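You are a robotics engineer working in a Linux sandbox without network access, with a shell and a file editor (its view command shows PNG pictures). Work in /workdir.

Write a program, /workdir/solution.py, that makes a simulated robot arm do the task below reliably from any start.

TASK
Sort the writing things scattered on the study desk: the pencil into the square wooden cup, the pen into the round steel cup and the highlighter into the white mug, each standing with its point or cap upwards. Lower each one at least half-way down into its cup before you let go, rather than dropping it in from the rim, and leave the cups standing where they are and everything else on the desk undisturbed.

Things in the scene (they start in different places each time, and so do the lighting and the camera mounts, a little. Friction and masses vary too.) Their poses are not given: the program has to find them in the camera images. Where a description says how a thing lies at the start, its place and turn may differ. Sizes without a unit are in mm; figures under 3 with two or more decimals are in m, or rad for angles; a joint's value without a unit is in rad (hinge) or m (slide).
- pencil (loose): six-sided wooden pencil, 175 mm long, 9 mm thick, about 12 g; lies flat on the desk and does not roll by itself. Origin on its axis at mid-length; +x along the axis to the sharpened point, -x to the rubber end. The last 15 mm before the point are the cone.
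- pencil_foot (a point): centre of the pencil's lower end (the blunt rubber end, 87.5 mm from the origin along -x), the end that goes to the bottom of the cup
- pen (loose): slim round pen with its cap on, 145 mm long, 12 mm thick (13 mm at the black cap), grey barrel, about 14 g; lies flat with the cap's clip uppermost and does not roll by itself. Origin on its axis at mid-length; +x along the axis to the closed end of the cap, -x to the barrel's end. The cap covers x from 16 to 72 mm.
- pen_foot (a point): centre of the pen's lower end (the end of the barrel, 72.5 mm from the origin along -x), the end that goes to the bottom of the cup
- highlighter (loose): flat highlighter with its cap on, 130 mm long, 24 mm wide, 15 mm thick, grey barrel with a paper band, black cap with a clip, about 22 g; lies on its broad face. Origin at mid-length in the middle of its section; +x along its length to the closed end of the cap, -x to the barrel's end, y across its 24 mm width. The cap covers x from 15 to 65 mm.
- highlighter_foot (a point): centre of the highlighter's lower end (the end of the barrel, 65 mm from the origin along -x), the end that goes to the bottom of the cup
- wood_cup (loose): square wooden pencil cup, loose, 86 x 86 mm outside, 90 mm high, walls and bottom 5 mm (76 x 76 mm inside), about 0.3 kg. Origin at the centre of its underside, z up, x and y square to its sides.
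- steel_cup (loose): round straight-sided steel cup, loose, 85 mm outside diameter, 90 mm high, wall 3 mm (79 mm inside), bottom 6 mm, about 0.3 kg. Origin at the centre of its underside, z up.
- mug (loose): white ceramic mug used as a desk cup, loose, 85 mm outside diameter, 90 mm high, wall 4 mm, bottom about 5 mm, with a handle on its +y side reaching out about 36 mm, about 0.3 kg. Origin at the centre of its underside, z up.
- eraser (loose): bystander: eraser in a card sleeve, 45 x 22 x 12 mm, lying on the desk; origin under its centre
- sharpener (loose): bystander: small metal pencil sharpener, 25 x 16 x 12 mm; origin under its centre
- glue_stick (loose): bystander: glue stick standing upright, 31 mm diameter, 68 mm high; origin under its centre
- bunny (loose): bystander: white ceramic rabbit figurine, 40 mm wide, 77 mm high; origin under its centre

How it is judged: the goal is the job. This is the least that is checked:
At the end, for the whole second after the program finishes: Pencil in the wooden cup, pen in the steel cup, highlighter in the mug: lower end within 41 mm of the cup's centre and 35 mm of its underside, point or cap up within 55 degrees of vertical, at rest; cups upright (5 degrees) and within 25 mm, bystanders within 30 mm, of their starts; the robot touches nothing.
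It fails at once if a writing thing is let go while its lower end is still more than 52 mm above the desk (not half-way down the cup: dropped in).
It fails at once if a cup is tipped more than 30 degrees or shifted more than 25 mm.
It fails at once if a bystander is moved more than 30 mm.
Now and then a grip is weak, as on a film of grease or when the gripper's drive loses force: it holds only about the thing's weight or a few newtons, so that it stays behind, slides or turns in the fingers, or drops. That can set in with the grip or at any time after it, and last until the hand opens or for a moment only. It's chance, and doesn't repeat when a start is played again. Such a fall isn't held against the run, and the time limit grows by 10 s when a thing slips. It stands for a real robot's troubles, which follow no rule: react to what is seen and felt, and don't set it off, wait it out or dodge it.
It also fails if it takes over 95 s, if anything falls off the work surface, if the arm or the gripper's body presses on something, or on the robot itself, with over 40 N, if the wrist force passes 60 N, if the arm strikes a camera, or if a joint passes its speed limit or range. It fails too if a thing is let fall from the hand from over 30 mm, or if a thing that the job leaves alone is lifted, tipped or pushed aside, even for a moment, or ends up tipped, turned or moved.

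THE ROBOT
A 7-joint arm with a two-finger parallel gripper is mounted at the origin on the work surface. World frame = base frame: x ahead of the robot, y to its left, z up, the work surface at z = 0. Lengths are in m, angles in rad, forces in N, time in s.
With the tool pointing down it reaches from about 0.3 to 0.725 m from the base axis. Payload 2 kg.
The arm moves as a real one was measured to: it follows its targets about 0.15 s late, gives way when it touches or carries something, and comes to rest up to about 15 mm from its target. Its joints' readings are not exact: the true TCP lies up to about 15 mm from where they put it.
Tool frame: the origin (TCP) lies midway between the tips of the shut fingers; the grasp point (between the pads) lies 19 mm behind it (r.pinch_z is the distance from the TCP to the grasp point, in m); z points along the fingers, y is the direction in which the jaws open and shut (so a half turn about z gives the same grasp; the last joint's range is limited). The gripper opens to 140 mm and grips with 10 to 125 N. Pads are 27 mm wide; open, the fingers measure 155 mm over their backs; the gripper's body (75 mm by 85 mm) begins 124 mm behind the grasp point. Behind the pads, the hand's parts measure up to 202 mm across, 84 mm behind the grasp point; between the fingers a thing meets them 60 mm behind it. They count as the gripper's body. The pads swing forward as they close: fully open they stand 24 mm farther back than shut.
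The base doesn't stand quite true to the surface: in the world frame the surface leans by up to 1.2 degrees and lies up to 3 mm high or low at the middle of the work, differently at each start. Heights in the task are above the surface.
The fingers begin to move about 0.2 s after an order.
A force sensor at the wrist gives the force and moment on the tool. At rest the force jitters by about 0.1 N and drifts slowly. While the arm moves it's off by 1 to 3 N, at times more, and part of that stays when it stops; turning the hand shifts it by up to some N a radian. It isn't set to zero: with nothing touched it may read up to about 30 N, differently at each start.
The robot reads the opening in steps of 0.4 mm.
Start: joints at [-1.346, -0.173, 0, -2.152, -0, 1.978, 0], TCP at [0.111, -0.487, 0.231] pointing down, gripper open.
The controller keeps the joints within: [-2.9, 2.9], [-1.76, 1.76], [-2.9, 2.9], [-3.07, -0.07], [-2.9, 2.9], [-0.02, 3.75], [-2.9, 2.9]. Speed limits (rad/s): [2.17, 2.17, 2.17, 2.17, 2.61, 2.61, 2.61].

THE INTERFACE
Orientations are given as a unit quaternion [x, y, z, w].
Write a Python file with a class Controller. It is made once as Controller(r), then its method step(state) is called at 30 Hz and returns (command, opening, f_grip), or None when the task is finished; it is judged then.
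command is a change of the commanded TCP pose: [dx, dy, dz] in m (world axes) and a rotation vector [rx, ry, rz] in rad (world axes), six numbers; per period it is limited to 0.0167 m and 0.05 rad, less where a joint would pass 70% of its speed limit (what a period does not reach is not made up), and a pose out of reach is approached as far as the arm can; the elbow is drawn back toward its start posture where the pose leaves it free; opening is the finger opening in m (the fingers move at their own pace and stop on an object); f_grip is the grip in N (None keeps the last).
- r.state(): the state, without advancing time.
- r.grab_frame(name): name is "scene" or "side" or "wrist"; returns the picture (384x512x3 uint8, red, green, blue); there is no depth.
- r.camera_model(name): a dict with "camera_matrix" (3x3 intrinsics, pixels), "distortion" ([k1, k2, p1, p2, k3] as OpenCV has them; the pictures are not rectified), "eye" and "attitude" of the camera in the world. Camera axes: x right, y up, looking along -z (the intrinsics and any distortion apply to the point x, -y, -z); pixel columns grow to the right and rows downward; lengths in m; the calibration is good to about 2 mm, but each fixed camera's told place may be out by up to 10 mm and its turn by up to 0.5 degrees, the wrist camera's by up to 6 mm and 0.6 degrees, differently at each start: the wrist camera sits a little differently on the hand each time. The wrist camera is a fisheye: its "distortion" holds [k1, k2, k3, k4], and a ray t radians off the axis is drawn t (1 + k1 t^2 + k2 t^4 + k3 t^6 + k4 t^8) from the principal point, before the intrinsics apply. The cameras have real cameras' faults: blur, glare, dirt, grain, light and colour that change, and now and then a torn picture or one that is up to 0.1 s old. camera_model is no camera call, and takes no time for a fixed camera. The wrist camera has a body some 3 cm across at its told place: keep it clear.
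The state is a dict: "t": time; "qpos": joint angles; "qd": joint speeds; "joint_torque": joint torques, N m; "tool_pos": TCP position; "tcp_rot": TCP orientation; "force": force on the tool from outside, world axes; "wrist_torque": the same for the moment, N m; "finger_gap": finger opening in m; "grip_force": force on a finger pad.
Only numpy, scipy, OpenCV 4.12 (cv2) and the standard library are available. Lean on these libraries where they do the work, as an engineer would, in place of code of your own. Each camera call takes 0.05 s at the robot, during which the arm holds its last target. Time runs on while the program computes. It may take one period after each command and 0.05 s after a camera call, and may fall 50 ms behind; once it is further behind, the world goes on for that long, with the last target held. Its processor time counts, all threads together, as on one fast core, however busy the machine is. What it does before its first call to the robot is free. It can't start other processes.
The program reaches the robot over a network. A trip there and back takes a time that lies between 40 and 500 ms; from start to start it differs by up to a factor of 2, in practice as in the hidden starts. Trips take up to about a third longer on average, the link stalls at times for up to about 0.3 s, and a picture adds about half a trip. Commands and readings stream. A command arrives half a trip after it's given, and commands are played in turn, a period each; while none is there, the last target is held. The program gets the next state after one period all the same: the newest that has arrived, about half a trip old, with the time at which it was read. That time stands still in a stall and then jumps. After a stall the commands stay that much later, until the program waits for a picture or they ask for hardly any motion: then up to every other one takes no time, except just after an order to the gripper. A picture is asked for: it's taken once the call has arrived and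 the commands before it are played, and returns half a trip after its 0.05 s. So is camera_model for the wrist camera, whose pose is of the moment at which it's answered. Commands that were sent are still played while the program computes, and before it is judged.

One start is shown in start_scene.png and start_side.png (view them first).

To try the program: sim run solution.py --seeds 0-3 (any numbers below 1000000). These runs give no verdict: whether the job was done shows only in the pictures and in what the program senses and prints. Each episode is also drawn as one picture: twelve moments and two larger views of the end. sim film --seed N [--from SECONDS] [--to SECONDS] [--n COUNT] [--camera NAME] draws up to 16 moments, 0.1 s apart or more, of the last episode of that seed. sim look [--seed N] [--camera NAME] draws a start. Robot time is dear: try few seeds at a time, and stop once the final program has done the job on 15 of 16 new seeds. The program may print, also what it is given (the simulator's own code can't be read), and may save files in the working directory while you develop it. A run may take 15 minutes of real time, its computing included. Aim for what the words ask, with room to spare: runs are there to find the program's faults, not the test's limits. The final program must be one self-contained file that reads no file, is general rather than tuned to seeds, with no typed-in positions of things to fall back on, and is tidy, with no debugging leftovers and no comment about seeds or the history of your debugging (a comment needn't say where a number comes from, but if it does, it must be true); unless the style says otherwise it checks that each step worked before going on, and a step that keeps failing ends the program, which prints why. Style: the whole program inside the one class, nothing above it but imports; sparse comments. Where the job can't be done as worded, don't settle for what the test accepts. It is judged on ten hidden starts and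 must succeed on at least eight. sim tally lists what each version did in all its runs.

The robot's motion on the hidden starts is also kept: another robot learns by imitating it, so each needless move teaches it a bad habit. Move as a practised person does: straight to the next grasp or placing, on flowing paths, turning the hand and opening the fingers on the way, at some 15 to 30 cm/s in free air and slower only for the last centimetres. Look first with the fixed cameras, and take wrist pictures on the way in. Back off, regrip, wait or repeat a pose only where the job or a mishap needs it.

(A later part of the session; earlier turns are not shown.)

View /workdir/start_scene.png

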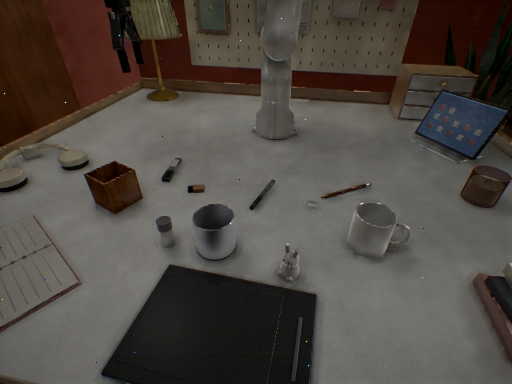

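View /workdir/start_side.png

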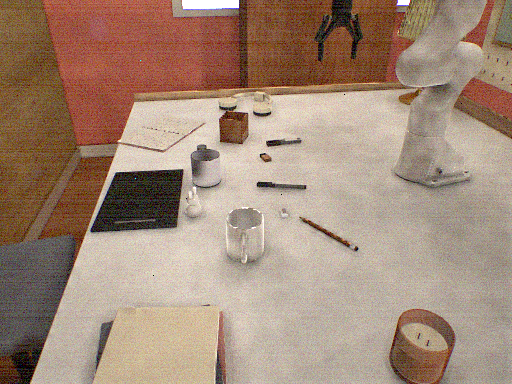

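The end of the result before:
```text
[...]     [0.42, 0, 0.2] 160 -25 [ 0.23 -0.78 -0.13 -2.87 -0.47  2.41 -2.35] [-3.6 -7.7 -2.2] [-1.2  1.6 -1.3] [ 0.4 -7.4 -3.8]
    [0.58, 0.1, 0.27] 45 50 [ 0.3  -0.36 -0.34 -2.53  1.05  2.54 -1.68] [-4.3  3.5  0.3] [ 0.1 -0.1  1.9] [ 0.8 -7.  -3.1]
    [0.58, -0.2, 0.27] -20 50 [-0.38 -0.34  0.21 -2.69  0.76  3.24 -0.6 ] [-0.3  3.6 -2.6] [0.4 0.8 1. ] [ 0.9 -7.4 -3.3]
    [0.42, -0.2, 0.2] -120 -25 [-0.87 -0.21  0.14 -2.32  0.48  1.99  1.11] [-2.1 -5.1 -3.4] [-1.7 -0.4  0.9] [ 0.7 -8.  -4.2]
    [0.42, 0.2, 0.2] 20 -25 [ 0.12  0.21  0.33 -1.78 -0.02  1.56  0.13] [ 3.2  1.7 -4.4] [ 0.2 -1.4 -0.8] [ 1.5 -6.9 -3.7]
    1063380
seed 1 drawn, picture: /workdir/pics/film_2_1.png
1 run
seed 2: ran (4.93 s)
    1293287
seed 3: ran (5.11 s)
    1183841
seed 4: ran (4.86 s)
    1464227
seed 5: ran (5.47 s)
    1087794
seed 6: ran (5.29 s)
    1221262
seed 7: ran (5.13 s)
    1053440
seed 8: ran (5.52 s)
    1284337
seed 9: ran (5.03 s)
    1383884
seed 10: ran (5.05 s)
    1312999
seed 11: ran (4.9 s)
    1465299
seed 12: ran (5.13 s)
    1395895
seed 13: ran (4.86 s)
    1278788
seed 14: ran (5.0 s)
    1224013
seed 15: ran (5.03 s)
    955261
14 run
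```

```bash
cd /workdir; i=2; for k in 1293287 1183841 1464227 1087794 1221262 1053440 1284337 1383884 1312999 1465299 1395895 1278788 1224013 955261; do mv dev/data/c_$k.pkl dev/data/s$i.pkl; i=$((i+1)); done; cp dev/data/ik_1063380.pkl dev/data/s1.pkl; cp dev/data/probe_* dev/data/s0.pkl
cat > dev/an2.py <<'E'
import numpy as np, cv2, pickle, glob
np.set_printoptions(precision=4,suppress=True,linewidth=160)
from scipy.spatial.transform import Rotation as R
P=[pickle.load(open(f'dev/data/s{i}.pkl','rb'))[1] for i in range(16)]
for k,n in ((1,'side'),(3,'wr'),(0,'scene')):
    a=[p[k][1][:,:,::-1] for p in P]
    cv2.imwrite(f'm_{n}.png',np.vstack([np.hstack(a[i:i+4]) for i in (0,4,8,12)]))
for p in P:
    n,im,m,st,st2=p[2]
    Rt=R.from_quat(st2['tcp_rot']); print(p[0][2]['eye'],p[1][2]['eye'],Rt.inv().apply(m['eye']-st2['tool_pos']),(Rt.inv()*R.from_quat(m['attitude'])).as_quat(),m['camera_matrix'][0,0],p[0][3]['t'],p[0][2]['distortion'].any())
E
python3 dev/an2.py
```

View /workdir/m_side.png

View /workdir/m_wr.png

```text
[1.0484 0.1209 0.4659] [0.6842 0.9939 0.5743] [-0.0745 -0.0077 -0.2248] [-0.7029  0.702   0.0808 -0.0811] 335.44000000000005 0.1583 False
[1.0596 0.1063 0.4105] [0.6932 1.0148 0.5712] [-0.0745 -0.0078 -0.2248] [-0.7029  0.702   0.0807 -0.0811] 335.44000000000005 0.1417 False
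[1.0647 0.1293 0.4471] [0.679  1.0122 0.612 ] [-0.0745 -0.0078 -0.2248] [-0.7029  0.702   0.0808 -0.0811] 335.44000000000005 0.225 False
[1.0579 0.1184 0.4549] [0.6522 1.0247 0.5698] [-0.0745 -0.0077 -0.2248] [-0.7029  0.702   0.0807 -0.0811] 335.44000000000005 0.1667 False
[1.0692 0.1464 0.4445] [0.7061 0.9878 0.5874] [-0.0745 -0.0077 -0.2248] [-0.7029  0.702   0.0807 -0.0811] 335.44000000000005 0.15 False
[1.0566 0.1088 0.4471] [0.6648 1.0003 0.5994] [-0.0745 -0.0077 -0.2248] [-0.7029  0.702   0.0808 -0.0811] 335.44000000000005 0.1167 False
[1.0573 0.1221 0.4491] [0.6908 1.0026 0.5803] [-0.0745 -0.0077 -0.2248] [-0.7029  0.702   0.0808 -0.0811] 335.44000000000005 0.175 False
[1.0374 0.1053 0.4287] [0.6591 0.9886 0.6024] [-0.0745 -0.0078 -0.2248] [-0.7029  0.702   0.0807 -0.0811] 335.44000000000005 0.175 False
[1.0867 0.1284 0.4156] [0.7017 1.0007 0.5988] [-0.0745 -0.0077 -0.2248] [-0.7029  0.702   0.0807 -0.0811] 335.44000000000005 0.2167 False
[1.0591 0.1384 0.4239] [0.7041 1.0222 0.5713] [-0.0745 -0.0077 -0.2248] [-0.7029  0.702   0.0808 -0.0811] 335.44000000000005 0.1667 False
[1.0574 0.1313 0.4402] [0.709  1.018  0.6088] [-0.0745 -0.0077 -0.2248] [-0.7029  0.702   0.0808 -0.0811] 335.44000000000005 0.15 False
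[1.0388 0.1465 0.4447] [0.6875 1.0018 0.5998] [-0.0745 -0.0077 -0.2248] [-0.7029  0.702   0.0808 -0.0811] 335.44000000000005 0.1417 False
[1.048  0.1396 0.4612] [0.6578 1.0271 0.5898] [-0.0745 -0.0077 -0.2248] [-0.7029  0.702   0.0808 -0.0811] 335.44000000000005 0.1417 False
[1.0757 0.1279 0.4436] [0.6775 1.0035 0.5986] [-0.0745 -0.0078 -0.2248] [-0.7029  0.702   0.0808 -0.0811] 335.44000000000005 0.1167 False
[1.0618 0.1224 0.4433] [0.6694 1.0016 0.5733] [-0.0745 -0.0077 -0.2248] [-0.7029  0.702   0.0808 -0.0811] 335.44000000000005 0.1583 False
[1.0473 0.0955 0.4302] [0.6764 1.0049 0.6052] [-0.0745 -0.0078 -0.2248] [-0.7029  0.702   0.0808 -0.0811] 335.44000000000005 0.1583 False
```

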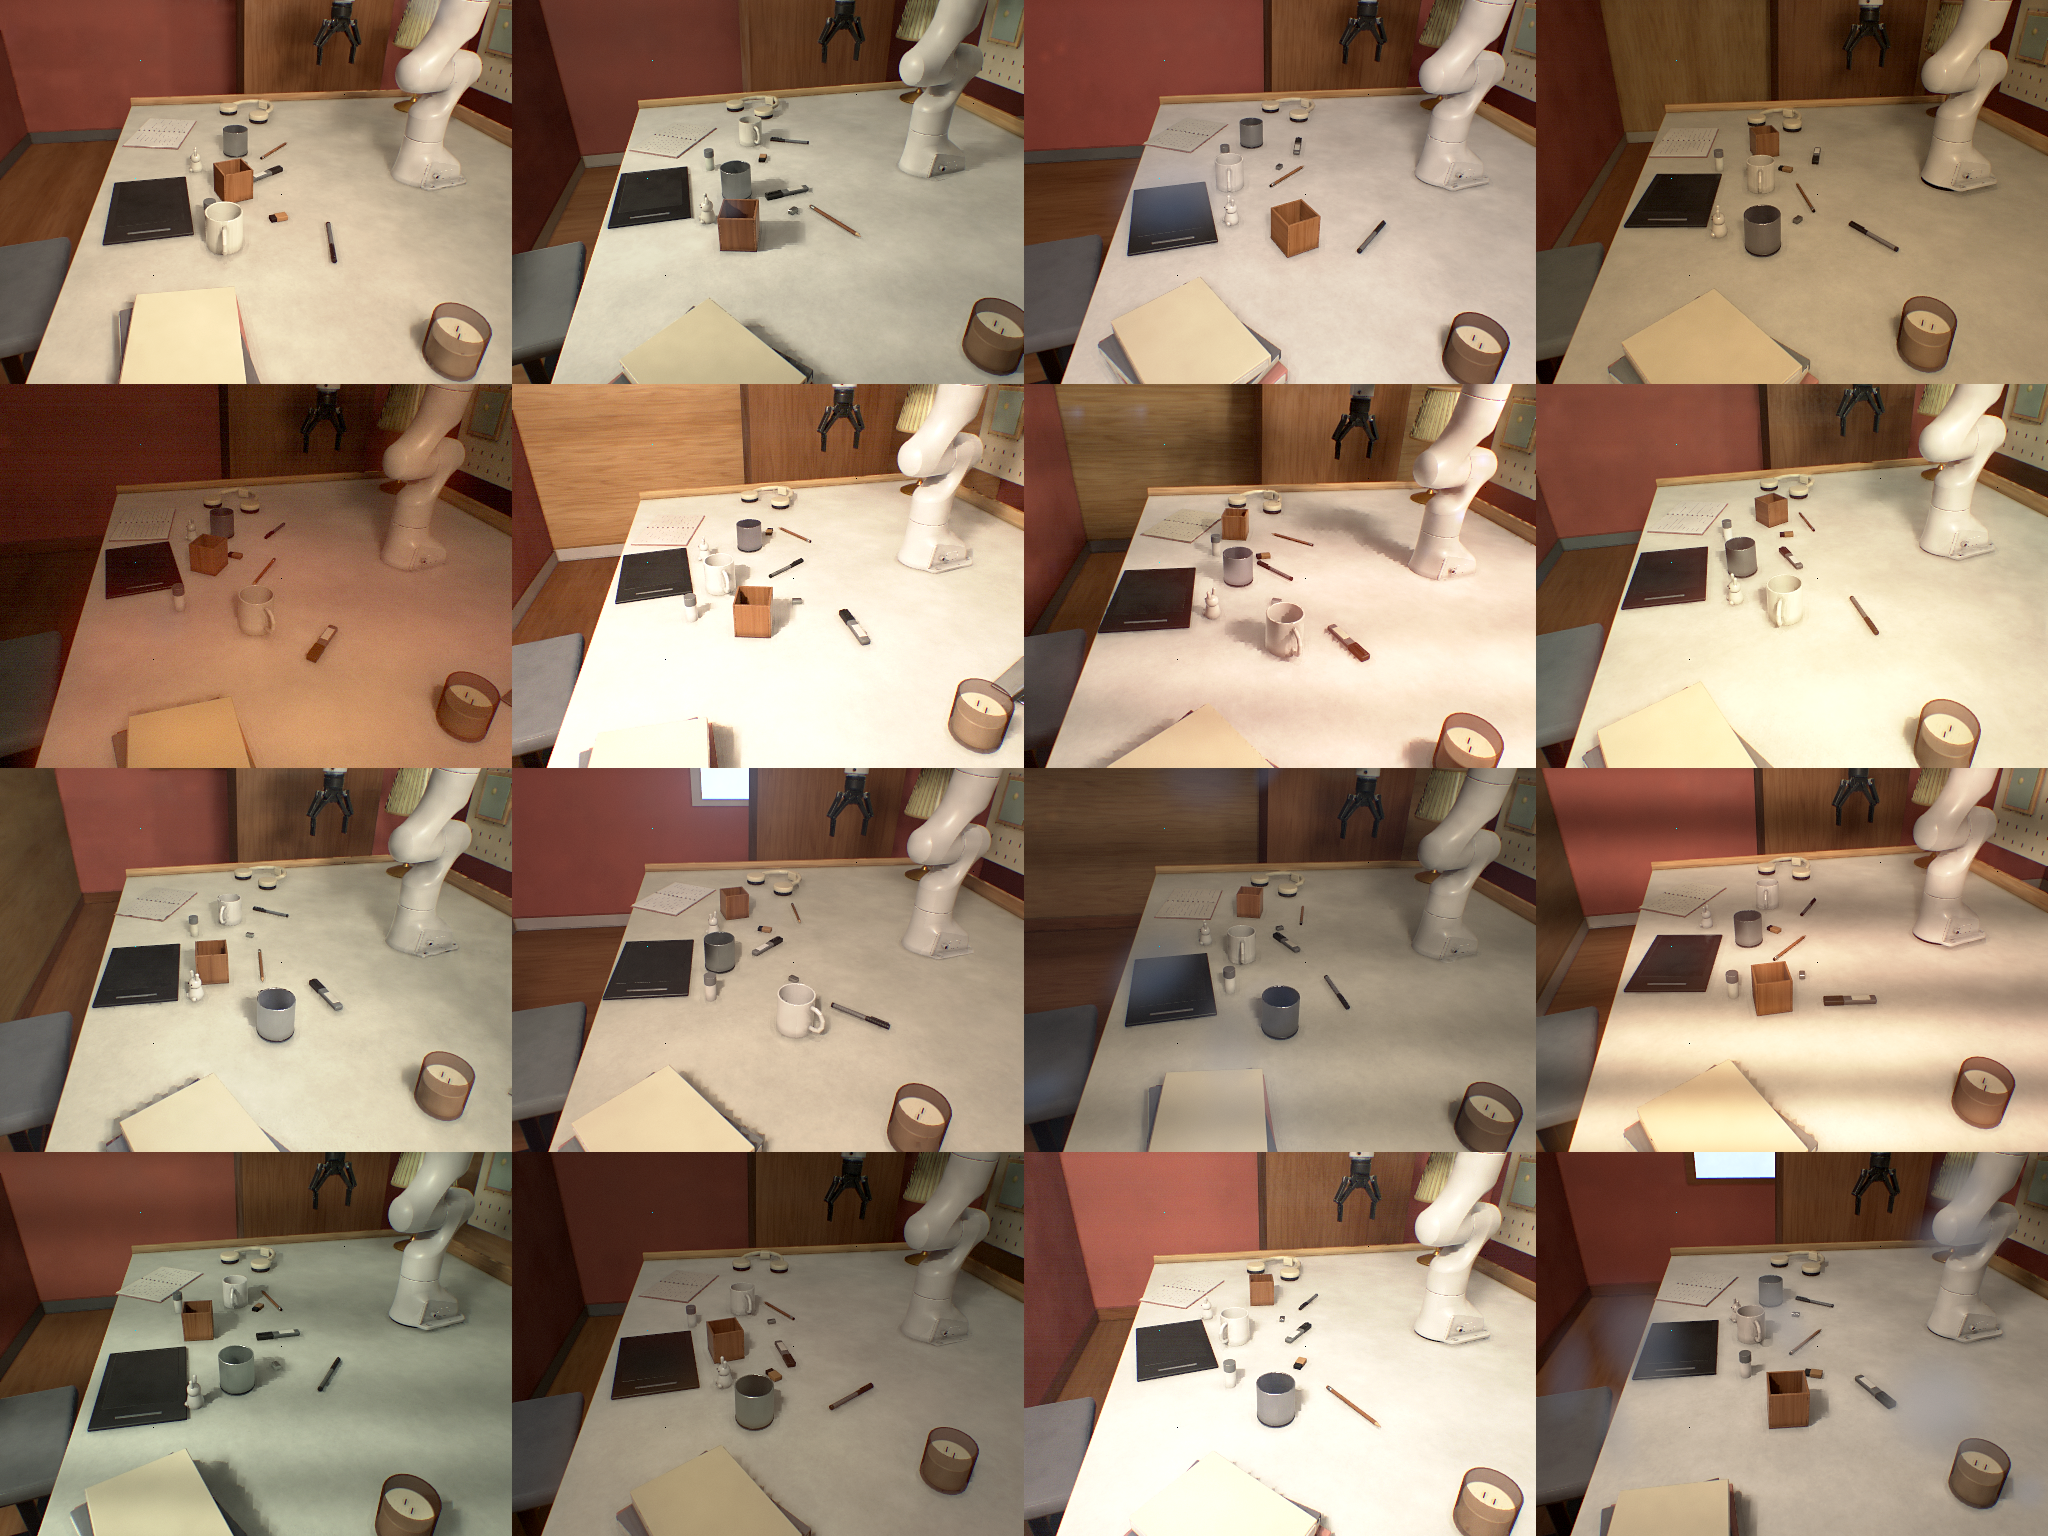

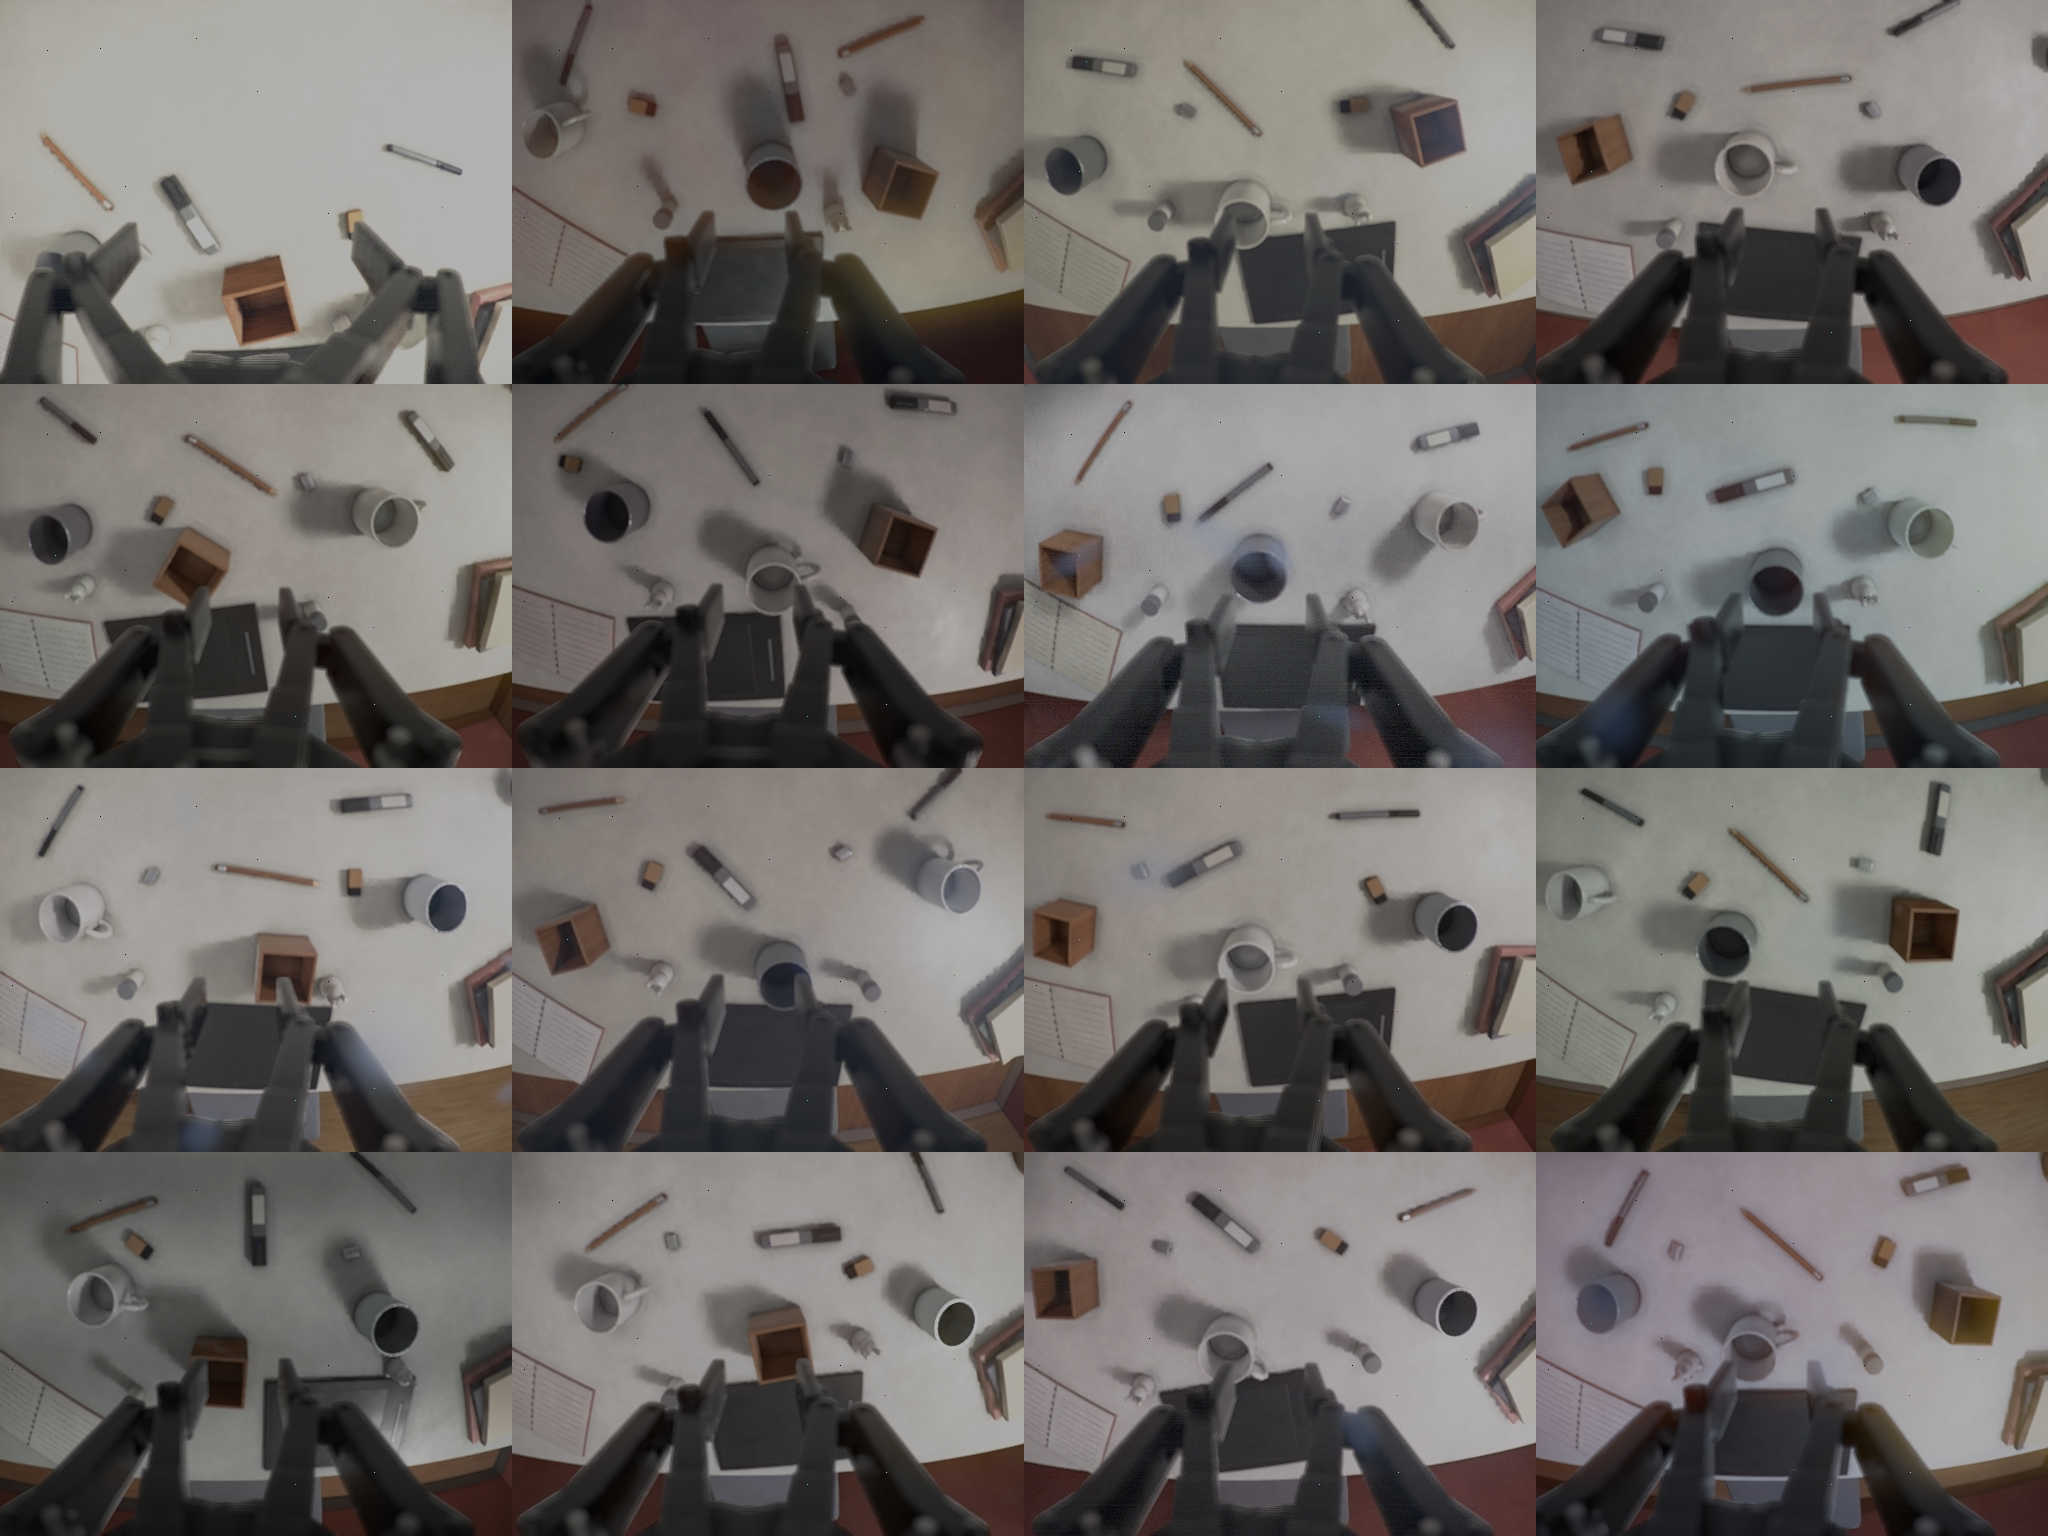

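```bash
cd /workdir; cat > dev/an3.py <<'E'
import numpy as np, cv2, pickle, glob
from scipy.spatial.transform import Rotation as R
np.set_printoptions(precision=3,suppress=True,linewidth=160)
def fk(q):
    a=[0,0,0,.0825,-.0825,0,.088];d=[.333,0,.316,0,.384,0,.107+.2439];al=np.array([0,-1,1,1,-1,1,1])*np.pi/2
    T=np.eye(4);Ts=[]
    for i in range(7):
        ca,sa,c,s=np.cos(al[i]),np.sin(al[i]),np.cos(q[i]),np.sin(q[i])
        T=T@np.array([[c,-s,0,a[i]],[s*ca,c*ca,-sa,-sa*d[i]],[s*sa,c*sa,ca,ca*d[i]],[0,0,0,1]]);Ts.append(T)
    Ts=np.array(Ts); J=np.vstack([np.cross(Ts[:,:3,2],T[:3,3]-Ts[:,:3,3]).T,Ts[:,:3,2].T])
    return T,J
log,pics=pickle.load(open('dev/data/s1.pkl','rb'))
q0=log[0][0]['qpos']
rest=[i for i in range(30,len(log)-1) if np.allclose(log[i][1],log[i-25][1]) and np.allclose(log[i][2],log[i-25][2]) and not np.allclose(log[i][2],log[i+1][2],atol=1e-9)]
for k in (0,.003,.01,.02,.05,.1,.3):
  q=q0.copy();E=[]
  for i,(st,p,qq,op) in enumerate(log):
    for it in range(2):
        T,J=fk(q); e=np.r_[p-T[:3,3],R.from_matrix(R.from_quat(qq).as_matrix()@T[:3,:3].T).as_rotvec()]
        Jp=np.linalg.pinv(J); q=q+Jp@e+(k*(np.eye(7)-Jp@J)@(q0-q) if it==0 else 0)
    if i in rest: E.append(st['qpos']-q)
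  print(k,np.abs(E).max(),np.array(E)[:,2])
  if k==.02: print(np.array(E))
for i in range(130,180,6): print(log[i][0]['qpos'])
E
python3 dev/an3.py
cat > dev/an4.py <<'E'
import numpy as np, cv2, pickle
from scipy.spatial.transform import Rotation as R
def proj(m,P,fish):
    c=(P-m['eye'])@R.from_quat(m['attitude']).as_matrix()*[1,-1,-1]
    K=m['camera_matrix']; xy=c[...,:2]/c[...,2:]
    if fish:
        r=np.linalg.norm(xy,axis=-1,keepdims=True); t=np.arctan(r); xy=xy/r*t*(1+m['distortion'][0]*t*t)
    return (xy*[K[0,0],K[1,1]]+K[:2,2]).astype('f4')
X,Y=np.meshgrid(np.arange(.22,.74,.0016),np.arange(-.48,.48,.0016),indexing='ij')
G=np.dstack([X,Y,X*0+.006]);rows=[]
for i in (1,4,6,10,13,15):
    P=pickle.load(open(f'dev/data/s{i}.pkl','rb'))[1]
    rows.append(np.hstack([cv2.remap(P[k][1][:,:,::-1].copy(),proj(P[k][2],G,k==3),None,cv2.INTER_CUBIC) for k in (0,1,3)]))
cv2.imwrite('m.png',np.vstack(rows))
E
python3 dev/an4.py
```

View /workdir/m.png

```text
0 0.6710026658711608 [-0.449 -0.28  -0.226 -0.175 -0.12  -0.623]
0.003 0.5395289611860106 [-0.436 -0.239 -0.161 -0.176 -0.094 -0.503]
0.01 0.44962985525432175 [-0.418 -0.178 -0.083 -0.308 -0.081 -0.35 ]
0.02 0.5462731035569016 [-0.406 -0.134 -0.043 -0.509 -0.084 -0.258]
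[[ 0.436  0.084 -0.406  0.029 -0.102 -0.066  0.11 ]
 [ 0.135  0.02  -0.134  0.029 -0.128 -0.074  0.109]
 [ 0.045  0.017 -0.043  0.024 -0.064 -0.052  0.057]
 [ 0.546 -0.021 -0.509 -0.016 -0.175  0.12   0.067]
 [ 0.047 -0.011 -0.084 -0.034 -0.234 -0.015  0.184]
 [ 0.276  0.003 -0.258 -0.023 -0.064  0.053  0.021]]
0.05 0.794565535668915 [-0.394 -0.096 -0.023 -0.732  0.047 -0.202]
0.1 0.8377850351712757 [-0.392 -0.09  -0.021 -0.77   0.132 -0.2  ]
0.3 0.8404961724283254 [-0.392 -0.09  -0.021 -0.772  0.149 -0.2  ]
[-0.07  -0.215  0.349 -2.296 -0.312  1.85  -0.972]
[-0.056 -0.219  0.331 -2.297 -0.318  1.852 -0.984]
[-0.04  -0.219  0.317 -2.298 -0.321  1.852 -0.984]
[-0.025 -0.219  0.302 -2.299 -0.324  1.852 -0.984]
[-0.01  -0.219  0.288 -2.299 -0.327  1.852 -0.984]
[ 0.002 -0.219  0.276 -2.3   -0.33   1.852 -0.984]
[ 0.025 -0.228  0.261 -2.317 -0.342  1.87  -1.023]
[ 0.059 -0.282  0.238 -2.383 -0.365  1.93  -1.144]
[ 0.098 -0.37   0.2   -2.48  -0.392  2.016 -1.315]
```

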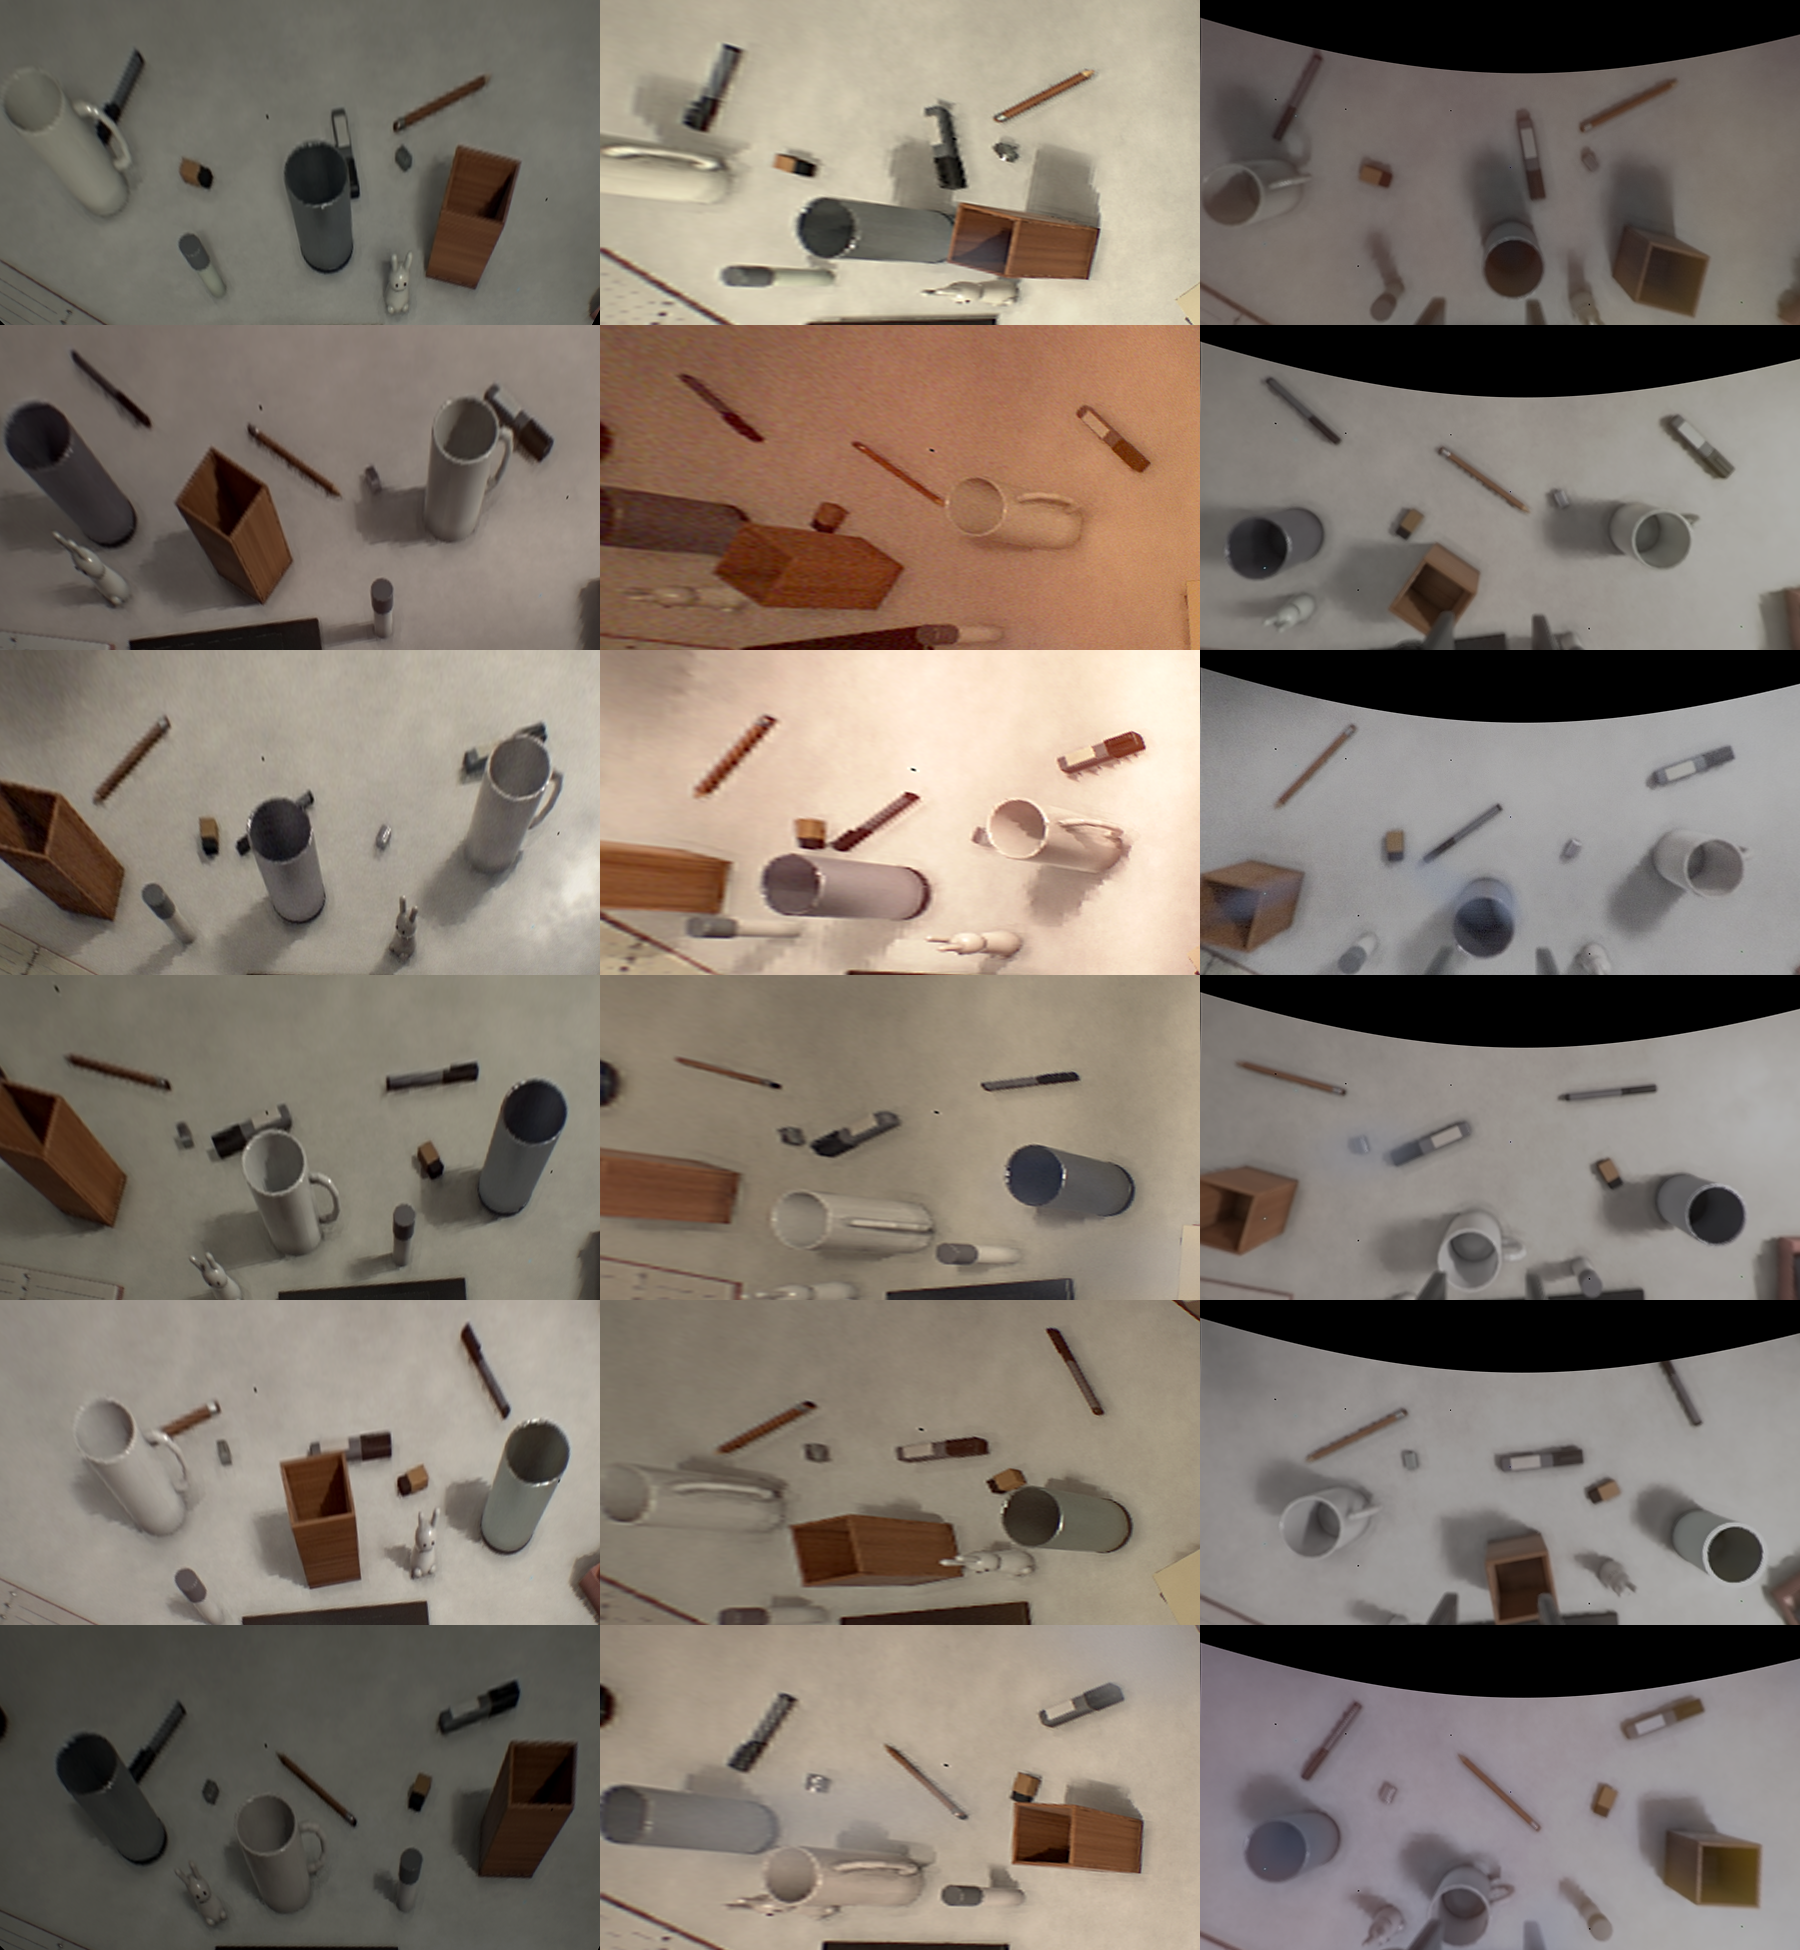

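```bash
cd /workdir; sed -i '/^for k in/,$d' dev/an3.py; cat >> dev/an3.py <<'E'
for mode in (0,1,2):
 for k in (.005,.01,.02,.033,.05,.1):
  q=q0.copy();E=[]
  for i,(st,p,qq,op) in enumerate(log):
    for it in range(2):
        T,J=fk(q); e=np.r_[p-T[:3,3],R.from_matrix(R.from_quat(qq).as_matrix()@T[:3,:3].T).as_rotvec()]
        Jp=np.linalg.pinv(J); g=(q0-q)*[[0,0,1,0,0,0,0],[0,0,1,0,1,0,0],[0,1,1,1,1,1,0]][mode]; q=q+Jp@e+(k*(np.eye(7)-Jp@J)@g if it==0 else 0)
    if i in rest: E.append(st['qpos']-q)
  print(mode,k,np.abs(E).max(),np.array(E)[:,2])
E
python3 dev/an3.py
cat > dev/an5.py <<'E'
import numpy as np, cv2, pickle
a=[]
for i in range(12):
    P=pickle.load(open(f'dev/data/s{i}.pkl','rb'))[1]; im=P[2][1][:,:,::-1]
    a.append(cv2.resize(np.hstack([im[200:320,50:170],im[200:320,330:450]]),None,fx=2,fy=2,interpolation=cv2.INTER_CUBIC))
cv2.imwrite('m.png',np.vstack([np.hstack(a[i:i+3]) for i in (0,3,6,9)]))
E
python3 dev/an5.py
```

View /workdir/m.png

```text
0 0.005 0.5136473326736604 [-0.314 -0.174 -0.123 -0.073 -0.095 -0.48 ]
0 0.01 0.39085663375988755 [-0.197 -0.092 -0.053 -0.039 -0.087 -0.366]
0 0.02 0.2378290410238556 [-0.024  0.007  0.014 -0.073 -0.085 -0.197]
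0 0.033 0.23324211719686427 [ 0.113  0.053  0.025 -0.164 -0.083 -0.052]
0 0.05 0.259295347124799 [ 0.204  0.057  0.    -0.249 -0.073  0.054]
0 0.1 0.346136749619785 [ 0.28   0.007 -0.068 -0.328 -0.037  0.138]
1 0.005 0.3839678308624914 [-0.313 -0.196 -0.161 -0.073 -0.044 -0.36 ]
1 0.01 0.21140645238430672 [-0.199 -0.145 -0.137 -0.039 -0.003 -0.172]
1 0.02 0.21103199375643245 [-0.035 -0.109 -0.149 -0.03   0.046  0.051]
1 0.033 0.4087437925345354 [ 0.086 -0.125 -0.194 -0.018  0.084  0.177]
1 0.05 0.5733933979004271 [ 0.16  -0.169 -0.236  0.019  0.113  0.23 ]
1 0.1 0.7367043939598887 [ 0.211 -0.247 -0.274  0.123  0.14   0.239]
2 0.005 0.407291780871714 [-0.306 -0.179 -0.138 -0.069 -0.057 -0.381]
2 0.01 0.2237851498540464 [-0.189 -0.116 -0.099 -0.049 -0.023 -0.209]
2 0.02 0.12060337090426265 [-0.026 -0.065 -0.093 -0.081  0.019  0.006]
2 0.033 0.2561190150275351 [ 0.091 -0.068 -0.127 -0.121  0.056  0.144]
2 0.05 0.4259768837341833 [ 0.161 -0.1   -0.166 -0.139  0.088  0.212]
2 0.1 0.6733818922076481 [ 0.207 -0.162 -0.209 -0.146  0.129  0.233]
```

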